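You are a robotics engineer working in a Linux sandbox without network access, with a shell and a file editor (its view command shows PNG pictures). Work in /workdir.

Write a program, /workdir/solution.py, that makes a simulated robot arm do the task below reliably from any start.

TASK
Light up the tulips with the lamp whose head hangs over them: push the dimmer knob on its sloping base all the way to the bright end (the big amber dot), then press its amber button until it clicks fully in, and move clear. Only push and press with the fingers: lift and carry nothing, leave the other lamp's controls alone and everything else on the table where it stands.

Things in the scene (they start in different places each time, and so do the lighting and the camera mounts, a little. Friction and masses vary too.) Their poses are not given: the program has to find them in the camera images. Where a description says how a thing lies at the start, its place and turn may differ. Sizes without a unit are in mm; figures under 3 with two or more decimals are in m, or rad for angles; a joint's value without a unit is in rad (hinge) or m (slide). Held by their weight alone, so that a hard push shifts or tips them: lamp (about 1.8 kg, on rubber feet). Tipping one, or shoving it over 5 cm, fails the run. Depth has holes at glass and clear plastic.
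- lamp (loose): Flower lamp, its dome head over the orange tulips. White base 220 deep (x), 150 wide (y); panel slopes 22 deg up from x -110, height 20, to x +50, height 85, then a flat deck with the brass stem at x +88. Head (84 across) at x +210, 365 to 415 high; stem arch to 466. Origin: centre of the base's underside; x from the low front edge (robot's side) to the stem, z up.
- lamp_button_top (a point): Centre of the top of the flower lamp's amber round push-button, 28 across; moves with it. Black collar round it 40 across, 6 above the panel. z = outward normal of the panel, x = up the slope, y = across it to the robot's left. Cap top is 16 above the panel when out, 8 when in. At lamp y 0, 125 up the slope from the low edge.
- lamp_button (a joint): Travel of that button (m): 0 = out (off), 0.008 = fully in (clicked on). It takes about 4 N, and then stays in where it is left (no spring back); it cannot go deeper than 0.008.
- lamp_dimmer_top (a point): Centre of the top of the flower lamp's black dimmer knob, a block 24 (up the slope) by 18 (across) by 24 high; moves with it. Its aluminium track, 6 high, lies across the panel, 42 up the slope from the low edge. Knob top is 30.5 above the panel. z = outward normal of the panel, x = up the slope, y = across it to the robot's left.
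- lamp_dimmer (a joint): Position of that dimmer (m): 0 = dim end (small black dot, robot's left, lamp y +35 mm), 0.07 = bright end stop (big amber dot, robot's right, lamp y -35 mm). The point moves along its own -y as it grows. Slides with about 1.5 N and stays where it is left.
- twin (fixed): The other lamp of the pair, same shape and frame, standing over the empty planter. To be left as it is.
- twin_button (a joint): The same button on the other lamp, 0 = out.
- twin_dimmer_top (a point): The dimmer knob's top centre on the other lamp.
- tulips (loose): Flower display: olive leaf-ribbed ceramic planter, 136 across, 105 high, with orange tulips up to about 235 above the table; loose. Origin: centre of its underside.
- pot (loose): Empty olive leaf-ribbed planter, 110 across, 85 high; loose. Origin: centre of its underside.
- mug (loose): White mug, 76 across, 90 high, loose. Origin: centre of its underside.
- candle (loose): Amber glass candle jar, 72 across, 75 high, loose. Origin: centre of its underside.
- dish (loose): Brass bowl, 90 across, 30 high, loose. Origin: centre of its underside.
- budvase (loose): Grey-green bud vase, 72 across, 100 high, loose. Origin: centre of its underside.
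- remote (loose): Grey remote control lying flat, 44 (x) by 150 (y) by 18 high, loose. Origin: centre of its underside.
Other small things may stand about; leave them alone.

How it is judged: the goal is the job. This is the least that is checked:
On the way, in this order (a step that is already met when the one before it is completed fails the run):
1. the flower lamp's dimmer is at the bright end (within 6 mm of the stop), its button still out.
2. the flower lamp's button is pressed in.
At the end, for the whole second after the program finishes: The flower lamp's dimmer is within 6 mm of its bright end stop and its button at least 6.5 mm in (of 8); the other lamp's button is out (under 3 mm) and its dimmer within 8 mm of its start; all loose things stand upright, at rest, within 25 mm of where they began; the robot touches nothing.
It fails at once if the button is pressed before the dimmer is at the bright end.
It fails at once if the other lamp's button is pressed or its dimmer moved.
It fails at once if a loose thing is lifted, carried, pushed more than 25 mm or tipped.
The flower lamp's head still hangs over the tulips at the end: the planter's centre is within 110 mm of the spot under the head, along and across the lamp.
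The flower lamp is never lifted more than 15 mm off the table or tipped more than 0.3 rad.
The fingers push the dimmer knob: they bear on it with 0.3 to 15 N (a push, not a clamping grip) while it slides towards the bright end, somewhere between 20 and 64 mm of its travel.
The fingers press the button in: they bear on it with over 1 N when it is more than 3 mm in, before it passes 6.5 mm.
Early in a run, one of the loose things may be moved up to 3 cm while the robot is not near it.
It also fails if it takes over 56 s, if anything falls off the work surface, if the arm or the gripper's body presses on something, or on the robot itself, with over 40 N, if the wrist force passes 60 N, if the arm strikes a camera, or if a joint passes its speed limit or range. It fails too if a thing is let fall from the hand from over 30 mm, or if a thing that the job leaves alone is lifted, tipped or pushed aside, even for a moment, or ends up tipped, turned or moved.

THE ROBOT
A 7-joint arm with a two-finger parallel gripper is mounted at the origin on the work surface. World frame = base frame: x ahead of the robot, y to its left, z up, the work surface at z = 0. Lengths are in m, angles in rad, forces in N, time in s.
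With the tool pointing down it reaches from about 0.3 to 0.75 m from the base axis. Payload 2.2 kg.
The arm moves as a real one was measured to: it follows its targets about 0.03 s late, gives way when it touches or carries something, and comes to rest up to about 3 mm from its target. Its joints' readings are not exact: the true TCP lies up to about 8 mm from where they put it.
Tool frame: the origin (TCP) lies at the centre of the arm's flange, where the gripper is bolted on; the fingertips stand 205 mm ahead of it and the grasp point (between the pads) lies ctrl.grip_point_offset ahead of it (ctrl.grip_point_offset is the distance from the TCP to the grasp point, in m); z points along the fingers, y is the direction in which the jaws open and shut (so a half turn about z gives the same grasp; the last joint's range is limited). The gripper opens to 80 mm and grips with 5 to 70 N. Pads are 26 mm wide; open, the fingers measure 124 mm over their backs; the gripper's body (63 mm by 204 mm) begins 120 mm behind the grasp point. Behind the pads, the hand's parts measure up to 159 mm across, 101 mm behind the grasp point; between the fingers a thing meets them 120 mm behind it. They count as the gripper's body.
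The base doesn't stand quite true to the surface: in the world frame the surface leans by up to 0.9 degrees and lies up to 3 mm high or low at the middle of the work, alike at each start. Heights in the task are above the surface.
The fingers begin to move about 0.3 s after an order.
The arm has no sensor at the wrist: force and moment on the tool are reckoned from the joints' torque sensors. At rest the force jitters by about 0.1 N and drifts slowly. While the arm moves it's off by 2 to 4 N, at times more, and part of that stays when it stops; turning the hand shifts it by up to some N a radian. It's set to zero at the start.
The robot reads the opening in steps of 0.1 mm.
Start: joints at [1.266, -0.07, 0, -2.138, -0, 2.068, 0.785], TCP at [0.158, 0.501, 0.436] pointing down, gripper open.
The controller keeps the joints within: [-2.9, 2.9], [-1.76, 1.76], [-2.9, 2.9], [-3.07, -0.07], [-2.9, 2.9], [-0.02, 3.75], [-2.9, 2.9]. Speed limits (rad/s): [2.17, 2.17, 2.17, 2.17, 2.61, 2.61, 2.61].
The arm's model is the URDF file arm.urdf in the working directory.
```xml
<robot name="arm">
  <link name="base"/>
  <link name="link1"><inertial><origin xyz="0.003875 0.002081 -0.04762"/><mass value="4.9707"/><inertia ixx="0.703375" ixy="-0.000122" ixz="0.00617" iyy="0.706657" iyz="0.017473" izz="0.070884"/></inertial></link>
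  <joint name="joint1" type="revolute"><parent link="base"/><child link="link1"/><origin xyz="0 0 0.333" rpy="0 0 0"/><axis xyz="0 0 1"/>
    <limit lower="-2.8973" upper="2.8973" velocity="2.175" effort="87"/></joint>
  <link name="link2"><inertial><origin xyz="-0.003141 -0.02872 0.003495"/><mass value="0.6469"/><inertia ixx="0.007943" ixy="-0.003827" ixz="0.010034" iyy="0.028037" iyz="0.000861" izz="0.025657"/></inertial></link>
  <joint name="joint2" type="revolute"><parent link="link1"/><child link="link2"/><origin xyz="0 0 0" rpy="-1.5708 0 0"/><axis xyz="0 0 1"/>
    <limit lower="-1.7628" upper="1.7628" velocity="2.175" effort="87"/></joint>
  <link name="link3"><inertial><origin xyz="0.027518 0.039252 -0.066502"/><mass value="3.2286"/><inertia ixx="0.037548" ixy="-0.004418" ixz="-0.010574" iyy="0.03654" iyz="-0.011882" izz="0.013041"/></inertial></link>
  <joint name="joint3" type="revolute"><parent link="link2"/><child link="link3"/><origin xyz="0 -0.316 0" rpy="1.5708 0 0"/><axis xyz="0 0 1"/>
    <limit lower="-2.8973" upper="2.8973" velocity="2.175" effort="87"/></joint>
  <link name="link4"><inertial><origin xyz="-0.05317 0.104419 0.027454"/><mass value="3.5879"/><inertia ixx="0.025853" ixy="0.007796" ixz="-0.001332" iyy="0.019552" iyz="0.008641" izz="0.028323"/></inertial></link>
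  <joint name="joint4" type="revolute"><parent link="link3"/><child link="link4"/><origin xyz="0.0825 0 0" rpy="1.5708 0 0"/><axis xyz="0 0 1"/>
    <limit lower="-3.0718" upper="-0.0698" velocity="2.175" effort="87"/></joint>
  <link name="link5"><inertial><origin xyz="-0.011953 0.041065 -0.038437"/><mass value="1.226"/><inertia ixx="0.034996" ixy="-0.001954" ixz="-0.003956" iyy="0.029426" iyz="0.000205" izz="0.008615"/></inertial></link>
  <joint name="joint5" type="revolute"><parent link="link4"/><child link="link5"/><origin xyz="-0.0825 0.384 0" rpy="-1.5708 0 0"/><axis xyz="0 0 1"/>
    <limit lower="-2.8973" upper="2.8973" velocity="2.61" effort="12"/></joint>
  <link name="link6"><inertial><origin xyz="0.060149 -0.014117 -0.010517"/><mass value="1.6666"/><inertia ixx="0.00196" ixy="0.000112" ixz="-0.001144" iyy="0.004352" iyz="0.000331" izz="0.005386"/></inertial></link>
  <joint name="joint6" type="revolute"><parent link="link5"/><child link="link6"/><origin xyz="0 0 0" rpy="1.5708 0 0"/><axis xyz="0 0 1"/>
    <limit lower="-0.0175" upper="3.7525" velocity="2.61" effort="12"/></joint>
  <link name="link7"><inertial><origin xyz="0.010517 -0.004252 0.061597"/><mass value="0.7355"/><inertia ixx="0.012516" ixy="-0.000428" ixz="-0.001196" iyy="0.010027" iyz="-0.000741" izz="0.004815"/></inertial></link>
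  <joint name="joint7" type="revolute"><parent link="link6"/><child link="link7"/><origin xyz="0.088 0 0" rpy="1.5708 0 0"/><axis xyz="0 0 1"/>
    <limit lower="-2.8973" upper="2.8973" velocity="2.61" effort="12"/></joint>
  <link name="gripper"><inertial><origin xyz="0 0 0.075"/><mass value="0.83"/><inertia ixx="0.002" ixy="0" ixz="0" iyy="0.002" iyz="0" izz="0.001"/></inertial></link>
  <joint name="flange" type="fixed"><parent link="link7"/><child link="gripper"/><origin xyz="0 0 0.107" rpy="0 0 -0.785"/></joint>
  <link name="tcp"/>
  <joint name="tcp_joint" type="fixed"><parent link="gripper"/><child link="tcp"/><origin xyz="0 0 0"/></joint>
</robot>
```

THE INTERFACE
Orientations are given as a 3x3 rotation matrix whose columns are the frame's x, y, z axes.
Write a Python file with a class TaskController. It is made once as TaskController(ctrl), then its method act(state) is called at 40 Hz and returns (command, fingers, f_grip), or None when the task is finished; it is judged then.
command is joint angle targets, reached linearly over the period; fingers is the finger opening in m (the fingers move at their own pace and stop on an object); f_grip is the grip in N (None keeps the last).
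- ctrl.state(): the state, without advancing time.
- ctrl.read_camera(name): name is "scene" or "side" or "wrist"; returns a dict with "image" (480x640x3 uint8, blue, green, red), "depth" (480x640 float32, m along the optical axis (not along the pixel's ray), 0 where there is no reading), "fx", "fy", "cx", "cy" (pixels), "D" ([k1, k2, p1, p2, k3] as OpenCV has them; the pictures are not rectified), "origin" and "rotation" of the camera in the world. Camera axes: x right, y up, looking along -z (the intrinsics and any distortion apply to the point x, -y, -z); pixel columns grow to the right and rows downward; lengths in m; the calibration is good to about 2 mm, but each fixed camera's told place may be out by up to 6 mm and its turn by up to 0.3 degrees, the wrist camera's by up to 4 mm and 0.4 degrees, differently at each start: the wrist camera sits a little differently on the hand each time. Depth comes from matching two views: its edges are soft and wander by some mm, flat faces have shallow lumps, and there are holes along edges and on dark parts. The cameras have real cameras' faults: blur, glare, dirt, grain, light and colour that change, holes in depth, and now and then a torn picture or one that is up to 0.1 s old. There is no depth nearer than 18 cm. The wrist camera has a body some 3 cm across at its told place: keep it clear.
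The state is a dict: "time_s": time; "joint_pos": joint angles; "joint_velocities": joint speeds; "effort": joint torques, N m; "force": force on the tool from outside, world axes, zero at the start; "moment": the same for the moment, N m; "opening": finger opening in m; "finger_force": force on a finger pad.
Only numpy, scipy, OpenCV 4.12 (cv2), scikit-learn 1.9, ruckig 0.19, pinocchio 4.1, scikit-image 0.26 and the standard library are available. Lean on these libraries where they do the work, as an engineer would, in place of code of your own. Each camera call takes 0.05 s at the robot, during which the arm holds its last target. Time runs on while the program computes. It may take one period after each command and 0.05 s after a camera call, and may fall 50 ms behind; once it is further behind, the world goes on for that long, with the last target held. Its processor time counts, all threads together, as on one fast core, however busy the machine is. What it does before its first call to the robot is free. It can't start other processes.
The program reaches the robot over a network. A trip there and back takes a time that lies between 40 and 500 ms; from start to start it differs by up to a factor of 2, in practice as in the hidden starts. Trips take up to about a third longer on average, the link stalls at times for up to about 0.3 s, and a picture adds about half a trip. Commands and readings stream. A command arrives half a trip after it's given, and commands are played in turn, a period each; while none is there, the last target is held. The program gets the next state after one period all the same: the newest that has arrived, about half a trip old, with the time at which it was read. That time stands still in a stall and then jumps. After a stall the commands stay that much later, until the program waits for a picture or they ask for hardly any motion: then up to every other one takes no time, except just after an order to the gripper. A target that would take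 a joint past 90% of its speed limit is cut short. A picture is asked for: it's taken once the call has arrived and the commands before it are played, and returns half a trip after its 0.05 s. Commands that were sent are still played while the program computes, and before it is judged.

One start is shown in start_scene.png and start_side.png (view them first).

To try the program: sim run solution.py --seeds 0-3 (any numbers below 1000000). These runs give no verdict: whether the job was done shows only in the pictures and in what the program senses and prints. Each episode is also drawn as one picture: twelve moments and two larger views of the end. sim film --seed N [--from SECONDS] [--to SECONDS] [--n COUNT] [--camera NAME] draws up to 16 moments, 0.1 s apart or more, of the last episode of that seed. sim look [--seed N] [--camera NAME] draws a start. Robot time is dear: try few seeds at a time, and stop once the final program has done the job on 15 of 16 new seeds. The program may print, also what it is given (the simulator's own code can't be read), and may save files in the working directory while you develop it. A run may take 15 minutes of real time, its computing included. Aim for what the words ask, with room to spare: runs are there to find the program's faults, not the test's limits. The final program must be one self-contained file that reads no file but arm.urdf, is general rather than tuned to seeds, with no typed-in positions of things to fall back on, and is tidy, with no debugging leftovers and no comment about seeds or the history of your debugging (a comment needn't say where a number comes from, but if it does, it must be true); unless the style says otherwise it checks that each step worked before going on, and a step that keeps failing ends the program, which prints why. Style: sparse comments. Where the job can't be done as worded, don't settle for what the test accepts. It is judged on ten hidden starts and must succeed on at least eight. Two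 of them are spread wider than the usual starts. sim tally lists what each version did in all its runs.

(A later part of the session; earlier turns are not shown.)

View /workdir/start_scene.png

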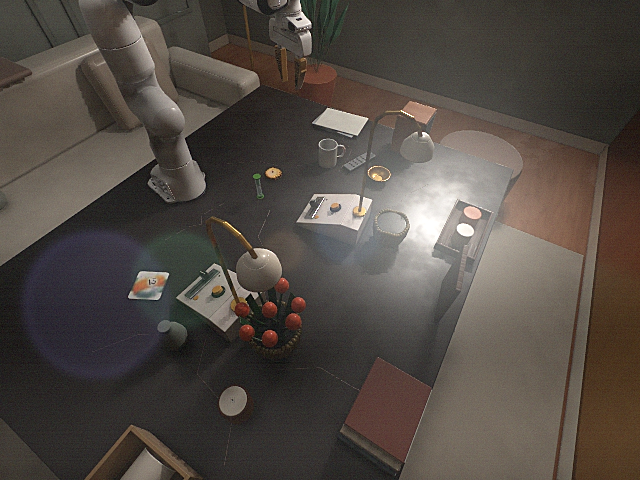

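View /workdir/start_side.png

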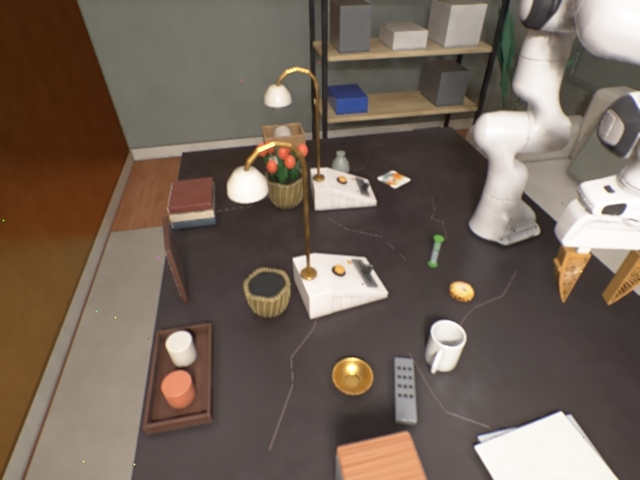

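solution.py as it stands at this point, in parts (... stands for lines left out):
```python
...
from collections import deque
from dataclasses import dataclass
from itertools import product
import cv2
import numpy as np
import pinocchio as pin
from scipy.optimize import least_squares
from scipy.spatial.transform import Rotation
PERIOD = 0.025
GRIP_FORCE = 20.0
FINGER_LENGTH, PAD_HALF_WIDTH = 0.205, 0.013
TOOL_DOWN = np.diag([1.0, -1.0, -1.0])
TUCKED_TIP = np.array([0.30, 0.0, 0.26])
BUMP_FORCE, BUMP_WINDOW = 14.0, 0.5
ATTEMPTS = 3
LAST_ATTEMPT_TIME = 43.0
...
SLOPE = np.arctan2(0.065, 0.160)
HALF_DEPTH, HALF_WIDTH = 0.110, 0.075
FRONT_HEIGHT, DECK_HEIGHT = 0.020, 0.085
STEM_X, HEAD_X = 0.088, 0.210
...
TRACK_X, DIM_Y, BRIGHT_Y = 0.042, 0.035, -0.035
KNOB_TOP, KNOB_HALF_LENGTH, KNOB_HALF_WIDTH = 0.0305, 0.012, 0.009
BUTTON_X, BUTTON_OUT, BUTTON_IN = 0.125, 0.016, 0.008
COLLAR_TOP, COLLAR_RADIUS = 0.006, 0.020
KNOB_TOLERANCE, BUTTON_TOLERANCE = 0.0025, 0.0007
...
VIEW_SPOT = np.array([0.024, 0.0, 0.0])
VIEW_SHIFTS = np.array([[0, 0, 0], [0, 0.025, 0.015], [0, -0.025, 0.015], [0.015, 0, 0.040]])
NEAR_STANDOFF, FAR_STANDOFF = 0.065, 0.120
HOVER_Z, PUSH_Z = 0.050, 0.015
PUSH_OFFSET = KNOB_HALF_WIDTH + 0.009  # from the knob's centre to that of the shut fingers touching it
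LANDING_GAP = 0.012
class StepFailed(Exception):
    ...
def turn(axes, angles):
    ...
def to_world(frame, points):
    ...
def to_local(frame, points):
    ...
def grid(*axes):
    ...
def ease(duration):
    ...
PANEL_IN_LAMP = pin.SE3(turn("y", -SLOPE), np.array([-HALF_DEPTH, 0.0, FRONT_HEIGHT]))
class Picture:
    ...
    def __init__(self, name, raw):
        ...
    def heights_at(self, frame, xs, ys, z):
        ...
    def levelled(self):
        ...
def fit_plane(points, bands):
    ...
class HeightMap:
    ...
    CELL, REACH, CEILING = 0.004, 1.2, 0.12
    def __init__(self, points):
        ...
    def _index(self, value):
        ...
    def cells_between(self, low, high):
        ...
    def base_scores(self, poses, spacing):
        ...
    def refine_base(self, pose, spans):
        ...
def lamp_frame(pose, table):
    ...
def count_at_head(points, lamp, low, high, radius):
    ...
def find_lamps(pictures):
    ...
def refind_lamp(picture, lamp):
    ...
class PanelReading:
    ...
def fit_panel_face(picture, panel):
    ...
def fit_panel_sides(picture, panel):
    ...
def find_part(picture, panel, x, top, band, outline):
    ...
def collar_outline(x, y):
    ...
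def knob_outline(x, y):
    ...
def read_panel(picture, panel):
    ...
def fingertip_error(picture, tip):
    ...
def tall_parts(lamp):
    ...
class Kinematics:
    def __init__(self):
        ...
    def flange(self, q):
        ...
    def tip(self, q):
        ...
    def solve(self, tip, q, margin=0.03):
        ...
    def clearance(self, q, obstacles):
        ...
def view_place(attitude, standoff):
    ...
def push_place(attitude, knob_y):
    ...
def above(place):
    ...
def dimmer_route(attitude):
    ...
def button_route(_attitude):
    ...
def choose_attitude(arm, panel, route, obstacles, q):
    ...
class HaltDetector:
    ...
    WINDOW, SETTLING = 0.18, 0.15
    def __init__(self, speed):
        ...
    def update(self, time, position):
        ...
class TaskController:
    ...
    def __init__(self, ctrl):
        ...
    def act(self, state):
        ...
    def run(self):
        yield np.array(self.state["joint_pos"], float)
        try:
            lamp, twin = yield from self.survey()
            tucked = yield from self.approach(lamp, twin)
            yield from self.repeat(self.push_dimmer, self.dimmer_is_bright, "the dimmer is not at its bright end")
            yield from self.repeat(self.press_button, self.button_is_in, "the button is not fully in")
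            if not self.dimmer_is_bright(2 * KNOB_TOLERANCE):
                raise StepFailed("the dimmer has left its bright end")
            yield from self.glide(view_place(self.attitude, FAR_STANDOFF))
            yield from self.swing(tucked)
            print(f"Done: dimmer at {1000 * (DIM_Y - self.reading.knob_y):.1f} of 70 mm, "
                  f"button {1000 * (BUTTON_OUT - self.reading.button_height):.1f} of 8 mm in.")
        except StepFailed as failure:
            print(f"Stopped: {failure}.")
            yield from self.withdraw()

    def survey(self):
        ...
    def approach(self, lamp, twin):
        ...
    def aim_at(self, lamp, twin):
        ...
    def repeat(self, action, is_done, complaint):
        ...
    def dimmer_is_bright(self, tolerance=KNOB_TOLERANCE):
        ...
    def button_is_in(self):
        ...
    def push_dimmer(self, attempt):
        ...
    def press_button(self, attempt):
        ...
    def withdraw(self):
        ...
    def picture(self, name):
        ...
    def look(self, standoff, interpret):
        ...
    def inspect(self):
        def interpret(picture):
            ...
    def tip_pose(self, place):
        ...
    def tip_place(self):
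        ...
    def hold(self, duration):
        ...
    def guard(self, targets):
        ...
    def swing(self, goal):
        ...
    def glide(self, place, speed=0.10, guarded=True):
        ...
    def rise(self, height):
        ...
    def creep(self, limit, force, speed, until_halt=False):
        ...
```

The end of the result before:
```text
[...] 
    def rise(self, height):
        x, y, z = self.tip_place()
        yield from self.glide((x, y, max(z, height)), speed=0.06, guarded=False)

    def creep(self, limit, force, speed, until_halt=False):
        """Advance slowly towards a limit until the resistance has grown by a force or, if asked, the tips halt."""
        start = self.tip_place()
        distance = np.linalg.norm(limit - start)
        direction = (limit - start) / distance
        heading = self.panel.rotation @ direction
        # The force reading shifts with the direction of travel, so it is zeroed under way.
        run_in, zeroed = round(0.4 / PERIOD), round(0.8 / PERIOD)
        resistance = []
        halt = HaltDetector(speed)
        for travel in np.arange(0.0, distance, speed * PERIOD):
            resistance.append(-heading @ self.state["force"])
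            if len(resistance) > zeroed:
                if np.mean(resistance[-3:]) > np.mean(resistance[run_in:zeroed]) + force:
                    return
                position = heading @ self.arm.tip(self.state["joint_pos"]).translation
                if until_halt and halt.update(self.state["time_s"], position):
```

```bash
cd /workdir; python - <<'E'
s=open('solution.py').read()
s=s.replace('''            tucked = yield from self.approach(lamp, twin)
''','''            tucked = yield from self.approach(lamp, twin)
            found_at = self.reading.frame.translation
''').replace('''            print(f"Done''','''            shift = np.linalg.norm(self.reading.frame.translation - found_at)
            print(f"Done''').replace('''of 8 mm in.")''','''of 8 mm in, "
                  f"lamp shifted {1000 * shift:.1f} mm.")''')
open('solution.py','w').write(s)
E
cat > fault.py <<'E'

_ca=choose_attitude
def choose_attitude(arm,panel,route,ob,q):
    left=panel.translation[1]>0
    if route is dimmer_route: return turn('YXZ',np.radians([27,0,0] if left else [12,12,-30]))@TOOL_DOWN
    return turn('YXZ',np.radians([8,0,0] if left else [4,12,-30]))@TOOL_DOWN
_B2=TaskController
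class TaskController(_B2):
    n=0; m=0
    def creep(s,l,*a,**k):
        s.n+=1
        if s.n==1: l=np.array(l)+[0,.015,0]
        if s.n==3: l=np.array(l)+[0,0,.013]
        yield from super().creep(l,*a,**k)
    def look(s,p,f):
        def g(pic):
            s.m+=1
            if s.m in(2,4,5): raise StepFailed('injected')
            return f(pic)
        return (yield from super().look(p,g))
E
cat solution.py hook.py fault.py > devf.py; sim run devf.py --seeds 6,3
```

```text
seed 6: ran (39.3 s, 0.86 s of it while the program computed)
  peaks (forces smoothed over 0.04 s; joint_speed as a share of its limit): {'wrist_N': 15.58, 'joint_speed': 0.43}
  printed:
    lamp [ 0.46   0.239 -0.005] -0.0 twin [ 0.54 -0.19  0.  ] lean/twist [27.  0.  0.]
    lamp [0.46  0.237 0.003] -0.0 twin [ 0.54 -0.19  0.  ] lean/twist [27.  0.  0.]
    LOOK FAILED injected
    t 7.6 knob 23.1 button 16.07 tip err [-0.5 -0.4 -0. ] moved [  5.   -3.6  -3.6   6.8 -12.9  25.9]
      att [27.  0.  0.] creep end [42.  -9.9 20.9] short of limit 0.1
    LOOK FAILED injected
    LOOK FAILED injected
    t 15.2 knob -22.7 button 15.99 tip err [-0.9 -0.4 -0. ] moved [ 0.3 -0.7  0.2 -0.   1.1  3.1]
      att [27.  0.  0.] creep end [ 42.  -26.4  20.9] short of limit 1.6
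    t 22.6 knob -33.6 button 15.86 tip err [-0.9 -0.2 -0. ] moved [ 0.  -1.9 -0.2  2.4  0.   5.8]
      att [8. 0. 0.] creep end [125.  -0.  11.] short of limit 0.0
    t 28.3 knob -33.7 button 14.11 tip err [-0.5 -0.2  0. ] moved [-0.3 -0.1  0.2 -0.5  0.   1.3]
      att [8. 0. 0.] creep end [125.   -0.   -0.4] short of limit 4.6
    t 35.6 knob -33.8 button 7.89 tip err [-0.6 -0.4  0. ] moved [ 0.1  0.2 -0.   0.2  0.2 -4.9]
    Done: dimmer at 68.8 of 70 mm, button 8.1 of 8 mm in, lamp shifted 2.5 mm.
    log 0.460_0.239 max |F| 19.1
seed 3: ran (41.05 s, 0.88 s of it while the program computed)
  peaks (forces smoothed over 0.04 s; joint_speed as a share of its limit): {'wrist_N': 14.85, 'joint_speed': 0.57}
  printed:
    lamp [ 0.576 -0.219  0.002] -0.0 twin [ 0.41  0.22 -0.01] lean/twist [ 12.  12. -30.]
    lamp [ 0.579 -0.221  0.009] 0.04 twin [ 0.41  0.22 -0.01] lean/twist [ 12.  12. -30.]
    LOOK FAILED injected
    t 9.0 knob 8.9 button 16.20 tip err [-0.6 -0.9 -0. ] moved [  4.1  -0.6  -3.7 -12.9 -16.1  -0.2]
      att [ 12.  12. -30.] creep end [42.  -3.5 18.7] short of limit 0.1
    LOOK FAILED injected
    LOOK FAILED injected
    t 16.3 knob -26.0 button 16.01 tip err [-0.4 -1.2 -0. ] moved [-0.5 -1.1  0.5 -0.6  0.8  0.4]
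      att [ 12.  12. -30.] creep end [ 42.  -17.3  18.7] short of limit 4.3
    t 23.4 knob -35.2 button 16.09 tip err [-0.2 -0.7 -0. ] moved [ 0.4  1.  -0.2  0.9 -0.7  0.2]
      att [  4.  12. -30.] creep end [125.   0.  11.] short of limit 0.0
    t 29.5 knob -35.0 button 13.20 tip err [-0.4 -1.  -0. ] moved [-0.1 -0.5 -0.   0.5  0.5  1. ]
      att [  4.  12. -30.] creep end [125.    0.    0.4] short of limit 5.4
    t 37.2 knob -35.2 button 8.02 tip err [-0.2 -0.8 -0. ] moved [-0.1  0.4  0.1 -0.5  0.2 -1.1]
    Done: dimmer at 70.2 of 70 mm, button 8.0 of 8 mm in, lamp shifted 0.5 mm.
    log 0.576_-0.219 max |F| 13.6
seed 3 drawn, picture: /workdir/pics/film_24_3.png
seed 6 drawn, picture: /workdir/pics/film_24_6.png
2 run
```

```bash
cd /workdir; sim run solution.py --seeds 1000-1003; sim run solution.py --seeds 1004-1007
```

```text
seed 1000: ran (29.37 s, 0.75 s of it while the program computed)
  peaks (forces smoothed over 0.04 s; joint_speed as a share of its limit): {'wrist_N': 12.3, 'joint_speed': 0.57}
  printed:
    Done: dimmer at 69.4 of 70 mm, button 7.9 of 8 mm in, lamp shifted 0.2 mm.
seed 1001: ran (25.31 s, 0.83 s of it while the program computed)
  peaks (forces smoothed over 0.04 s; joint_speed as a share of its limit): {'wrist_N': 12.54, 'joint_speed': 0.46}
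  printed:
    Done: dimmer at 69.3 of 70 mm, button 7.9 of 8 mm in, lamp shifted 0.4 mm.
seed 1002: ran (27.29 s, 0.78 s of it while the program computed)
  peaks (forces smoothed over 0.04 s; joint_speed as a share of its limit): {'wrist_N': 10.37, 'joint_speed': 0.55}
  printed:
    Done: dimmer at 69.2 of 70 mm, button 8.0 of 8 mm in, lamp shifted 0.2 mm.
seed 1003: ran (26.89 s, 0.78 s of it while the program computed)
  peaks (forces smoothed over 0.04 s; joint_speed as a share of its limit): {'wrist_N': 15.65, 'joint_speed': 0.46}
  printed:
    Done: dimmer at 69.4 of 70 mm, button 7.9 of 8 mm in, lamp shifted 0.5 mm.
seed 1000 drawn, picture: /workdir/pics/film_28_1000.png
seed 1001 drawn, picture: /workdir/pics/film_28_1001.png
seed 1002 drawn, picture: /workdir/pics/film_28_1002.png
seed 1003 drawn, picture: /workdir/pics/film_28_1003.png
4 run
seed 1004: ran (27.59 s, 0.79 s of it while the program computed)
  peaks (forces smoothed over 0.04 s; joint_speed as a share of its limit): {'wrist_N': 13.26, 'joint_speed': 0.43}
  printed:
    Done: dimmer at 69.1 of 70 mm, button 8.0 of 8 mm in, lamp shifted 0.2 mm.
seed 1005: ran (26.02 s, 0.81 s of it while the program computed)
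  peaks (forces smoothed over 0.04 s; joint_speed as a share of its limit): {'wrist_N': 16.71, 'joint_speed': 0.45}
  printed:
    Done: dimmer at 69.5 of 70 mm, button 8.1 of 8 mm in, lamp shifted 0.1 mm.
seed 1006: ran (26.98 s, 0.88 s of it while the program computed)
  peaks (forces smoothed over 0.04 s; joint_speed as a share of its limit): {'wrist_N': 11.92, 'joint_speed': 0.57}
  printed:
    Done: dimmer at 69.2 of 70 mm, button 8.0 of 8 mm in, lamp shifted 0.2 mm.
seed 1007: ran (26.24 s, 0.83 s of it while the program computed)
  peaks (forces smoothed over 0.04 s; joint_speed as a share of its limit): {'wrist_N': 15.1, 'joint_speed': 0.54}
  printed:
    Done: dimmer at 69.5 of 70 mm, button 8.0 of 8 mm in, lamp shifted 0.6 mm.
seed 1004 drawn, picture: /workdir/pics/film_32_1004.png
seed 1005 drawn, picture: /workdir/pics/film_32_1005.png
seed 1006 drawn, picture: /workdir/pics/film_32_1006.png
seed 1007 drawn, picture: /workdir/pics/film_32_1007.png
4 run
```

```bash
cd /workdir; sim tally; ls pics | grep _10[01]; pgrep -af "sim run"
```

```text
version 1, cap.py: 6 runs, on seeds 1-6; peak wrist force 0 N, highest fall 0 mm, largest shift of a thing to be left alone 0 mm
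version 2, cap2.py: 5 runs, on seeds 14,17-18,21-22; peak wrist force 2 N, highest fall 0 mm, largest shift of a thing to be left alone 0 mm
version 3, dev.py: 3 runs, on seeds 0,14,22; peak wrist force 14 N, highest fall 0 mm, largest shift of a thing to be left alone 0 mm
version 4, dev.py: 4 runs, on seeds 4,6,11,18; peak wrist force 15 N, highest fall 0 mm, largest shift of a thing to be left alone 0 mm
version 5, dev.py: 4 runs, on seeds 4,18,20-21; peak wrist force 12 N, highest fall 0 mm, largest shift of a thing to be left alone 0 mm
version 6, devf.py: 2 runs, on seeds 3,6; peak wrist force 16 N, highest fall 0 mm, largest shift of a thing to be left alone 0 mm
version 7, solution.py as it stands: 8 runs, on seeds 1000-1007; peak wrist force 17 N, highest fall 0 mm, largest shift of a thing to be left alone 0 mm
film_28_1000.png
film_28_1001.png
film_28_1002.png
film_28_1003.png
film_32_1004.png
film_32_1005.png
film_32_1006.png
film_32_1007.png
```

```bash
cd /workdir; sim run solution.py --seeds 1008-1011 | grep -v drawn; sim run solution.py --seeds 1012-1015 | grep -v drawn; sim tally | tail -1; python - <<'E'
import cv2,glob,numpy as np
I=[]
for s in range(1000,1016):
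    im=cv2.resize(cv2.imread(glob.glob(f'pics/film_*_{s}.png')[0])[675:],(960,360),interpolation=cv2.INTER_AREA)
    cv2.putText(im,str(s),(10,345),0,.9,(0,255,255),2);I.append(im)
for n,k in(('m.png',0),('m2.png',8)): cv2.imwrite(n,np.vstack([np.hstack(I[i:i+2]) for i in range(k,k+8,2)]))
E
```

View /workdir/m.png

View /workdir/m2.png

```text
seed 1008: ran (28.48 s, 0.92 s of it while the program computed)
  peaks (forces smoothed over 0.04 s; joint_speed as a share of its limit): {'wrist_N': 11.8, 'joint_speed': 0.55}
  printed:
    Done: dimmer at 69.5 of 70 mm, button 8.0 of 8 mm in, lamp shifted 0.1 mm.
seed 1009: ran (26.06 s, 1.02 s of it while the program computed)
  peaks (forces smoothed over 0.04 s; joint_speed as a share of its limit): {'wrist_N': 13.14, 'joint_speed': 0.48}
  printed:
    Done: dimmer at 69.3 of 70 mm, button 8.0 of 8 mm in, lamp shifted 0.1 mm.
seed 1010: ran (25.88 s, 0.92 s of it while the program computed)
  peaks (forces smoothed over 0.04 s; joint_speed as a share of its limit): {'wrist_N': 11.56, 'joint_speed': 0.54}
  printed:
    Done: dimmer at 69.2 of 70 mm, button 8.1 of 8 mm in, lamp shifted 0.2 mm.
seed 1011: ran (27.43 s, 0.97 s of it while the program computed)
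  peaks (forces smoothed over 0.04 s; joint_speed as a share of its limit): {'wrist_N': 18.99, 'joint_speed': 0.58}
  printed:
    Done: dimmer at 69.1 of 70 mm, button 7.9 of 8 mm in, lamp shifted 0.2 mm.
4 run
seed 1012: ran (25.92 s, 0.92 s of it while the program computed)
  peaks (forces smoothed over 0.04 s; joint_speed as a share of its limit): {'wrist_N': 11.79, 'joint_speed': 0.49}
  printed:
    Done: dimmer at 69.3 of 70 mm, button 7.9 of 8 mm in, lamp shifted 0.4 mm.
seed 1013: ran (26.82 s, 0.92 s of it while the program computed)
  peaks (forces smoothed over 0.04 s; joint_speed as a share of its limit): {'wrist_N': 13.36, 'joint_speed': 0.46}
  printed:
    Done: dimmer at 68.9 of 70 mm, button 8.1 of 8 mm in, lamp shifted 0.1 mm.
seed 1014: ran (29.46 s, 0.73 s of it while the program computed)
  peaks (forces smoothed over 0.04 s; joint_speed as a share of its limit): {'wrist_N': 11.69, 'joint_speed': 0.59}
  printed:
    Done: dimmer at 69.6 of 70 mm, button 7.9 of 8 mm in, lamp shifted 0.2 mm.
seed 1015: ran (27.07 s, 0.97 s of it while the program computed)
  peaks (forces smoothed over 0.04 s; joint_speed as a share of its limit): {'wrist_N': 13.76, 'joint_speed': 0.54}
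  printed:
    Done: dimmer at 69.4 of 70 mm, button 8.0 of 8 mm in, lamp shifted 0.1 mm.
4 run
version 7, solution.py as it stands: 16 runs, on seeds 1000-1015; peak wrist force 19 N, highest fall 0 mm, largest shift of a thing to be left alone 0 mm
```

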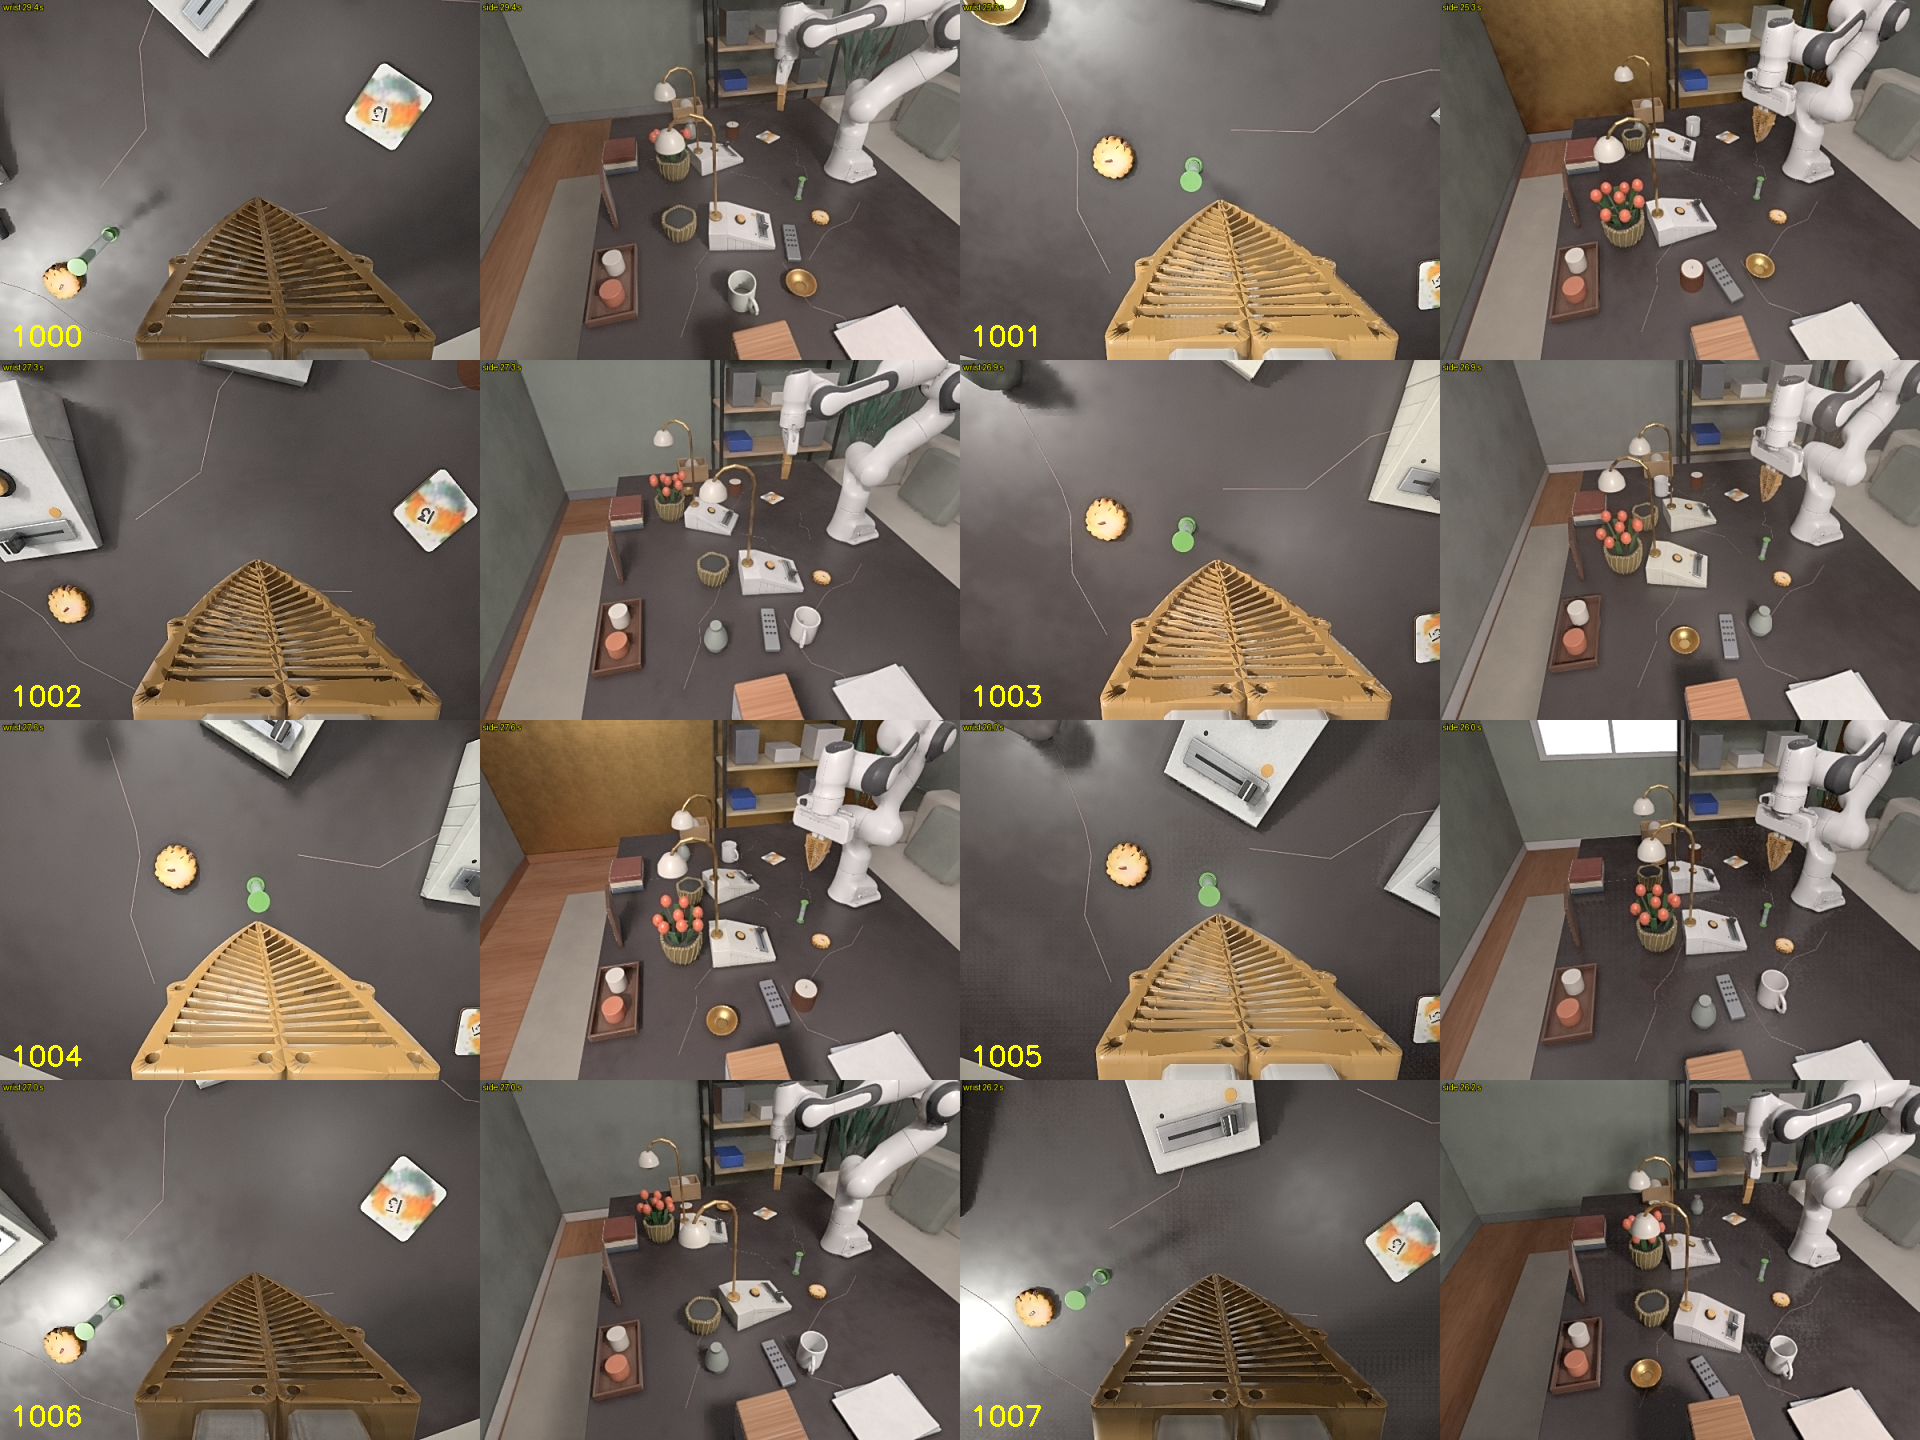

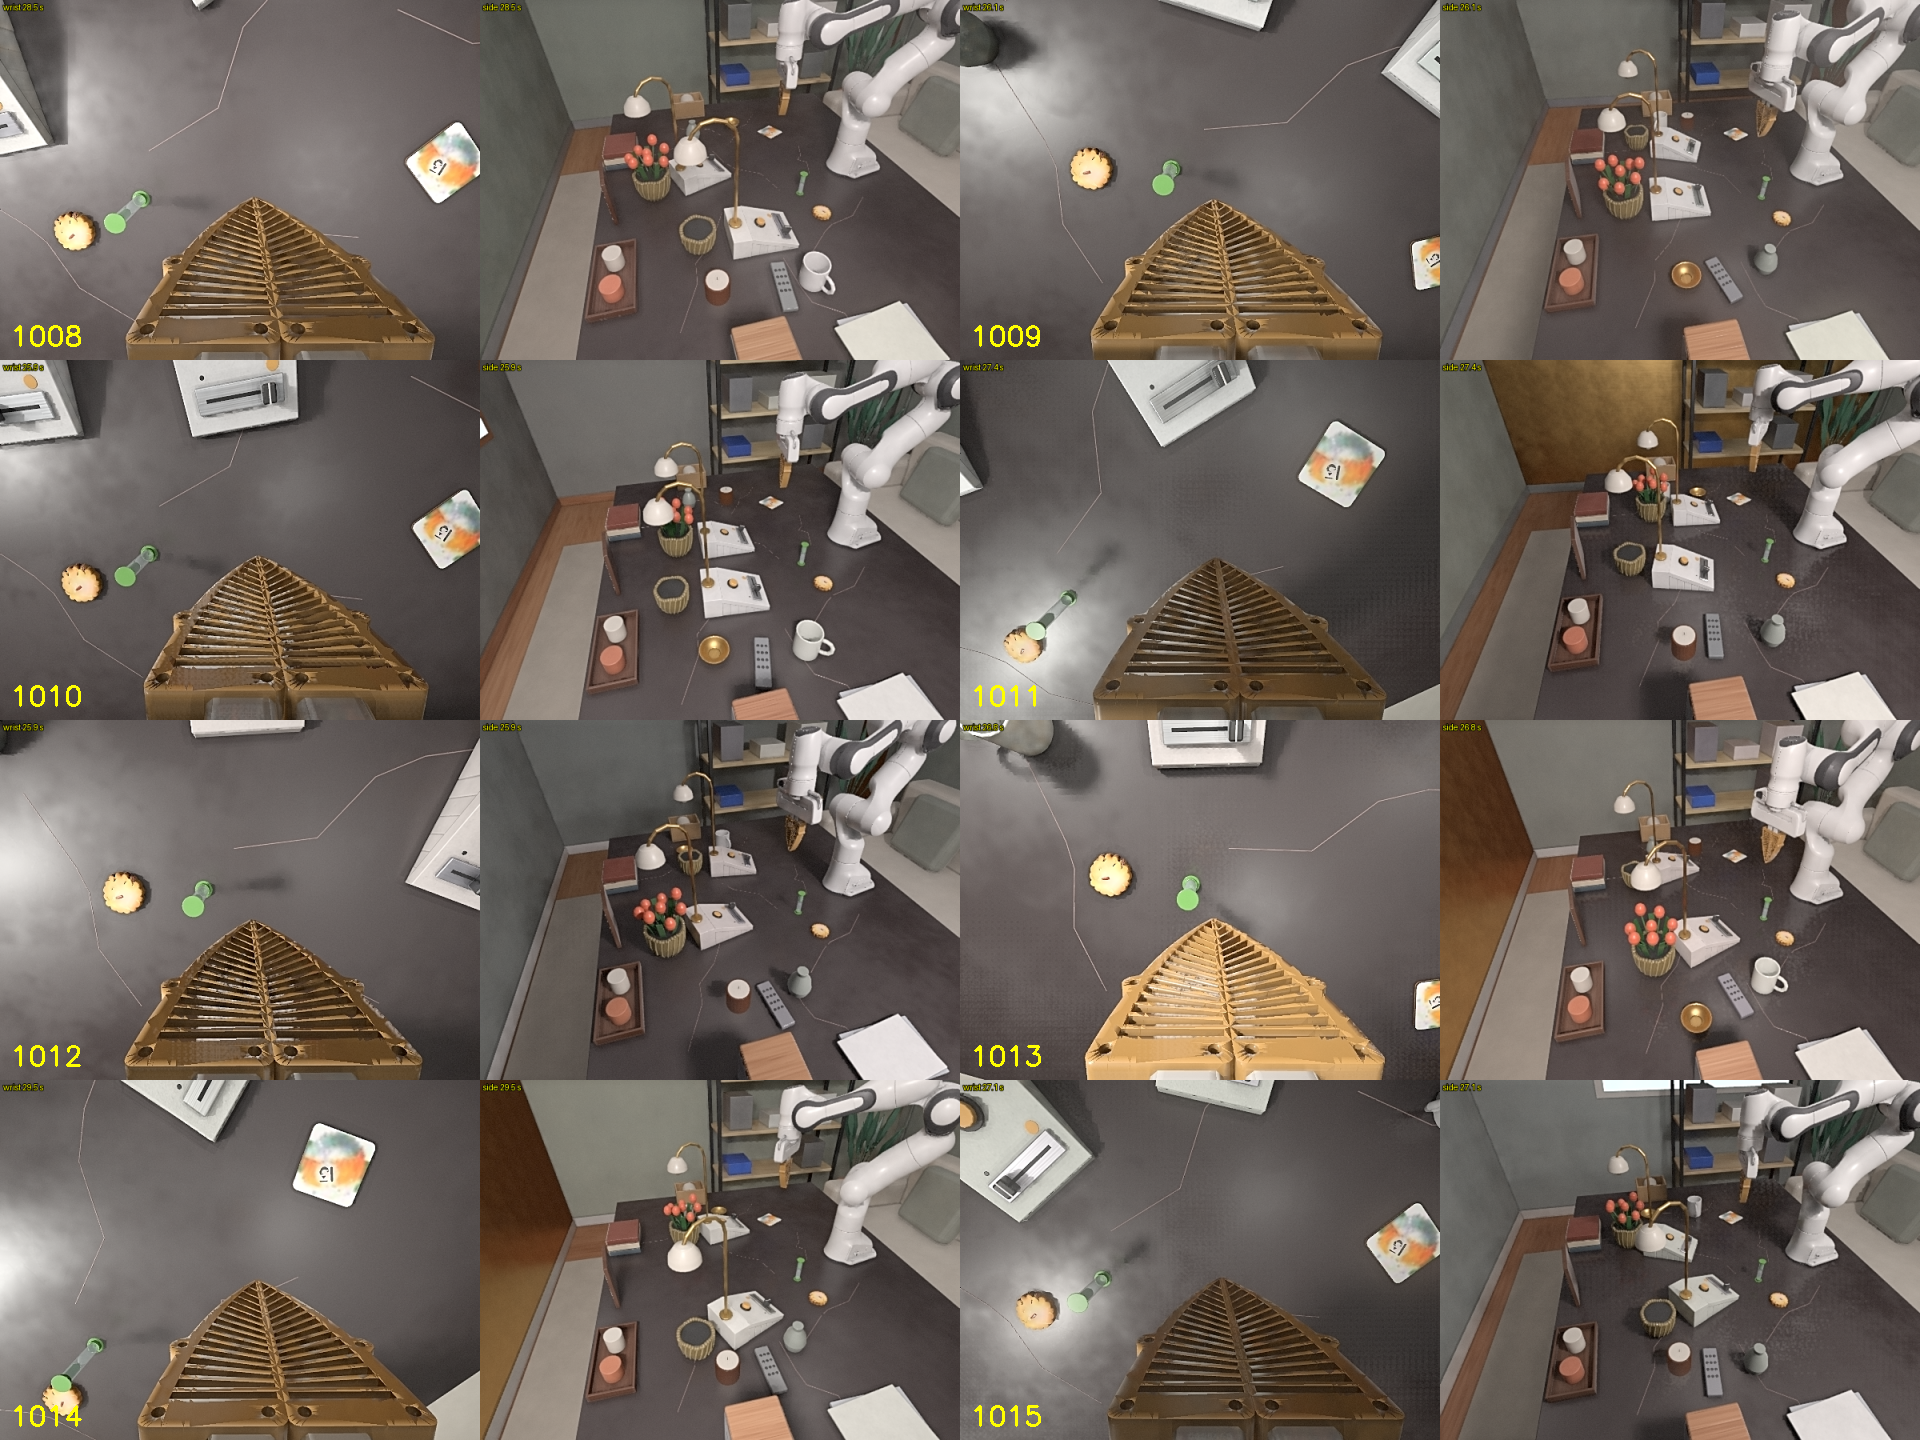

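```bash
cd /workdir; mkdir -p dev; mv an.py c2.py cap.py cap2.py dev.py devf.py fault.py hook.py p[123].py plot.py plot2.py t[1-4].py m.png m2.png m3.png data dev/; ls; grep -nE "DBG|pickle|seed|open\(|print\(" solution.py; sim tally | tail -1
```

```text
arm.urdf
dev
pics
solution.py
start_scene.png
start_side.png
462:            print(f"Done: dimmer at {1000 * (DIM_Y - self.reading.knob_y):.1f} of 70 mm, "
466:            print(f"Stopped: {failure}.")
542:            print(f"Could not move clear: {failure}.")
version 7, solution.py as it stands: 16 runs, on seeds 1000-1015; peak wrist force 19 N, highest fall 0 mm, largest shift of a thing to be left alone 0 mm
```

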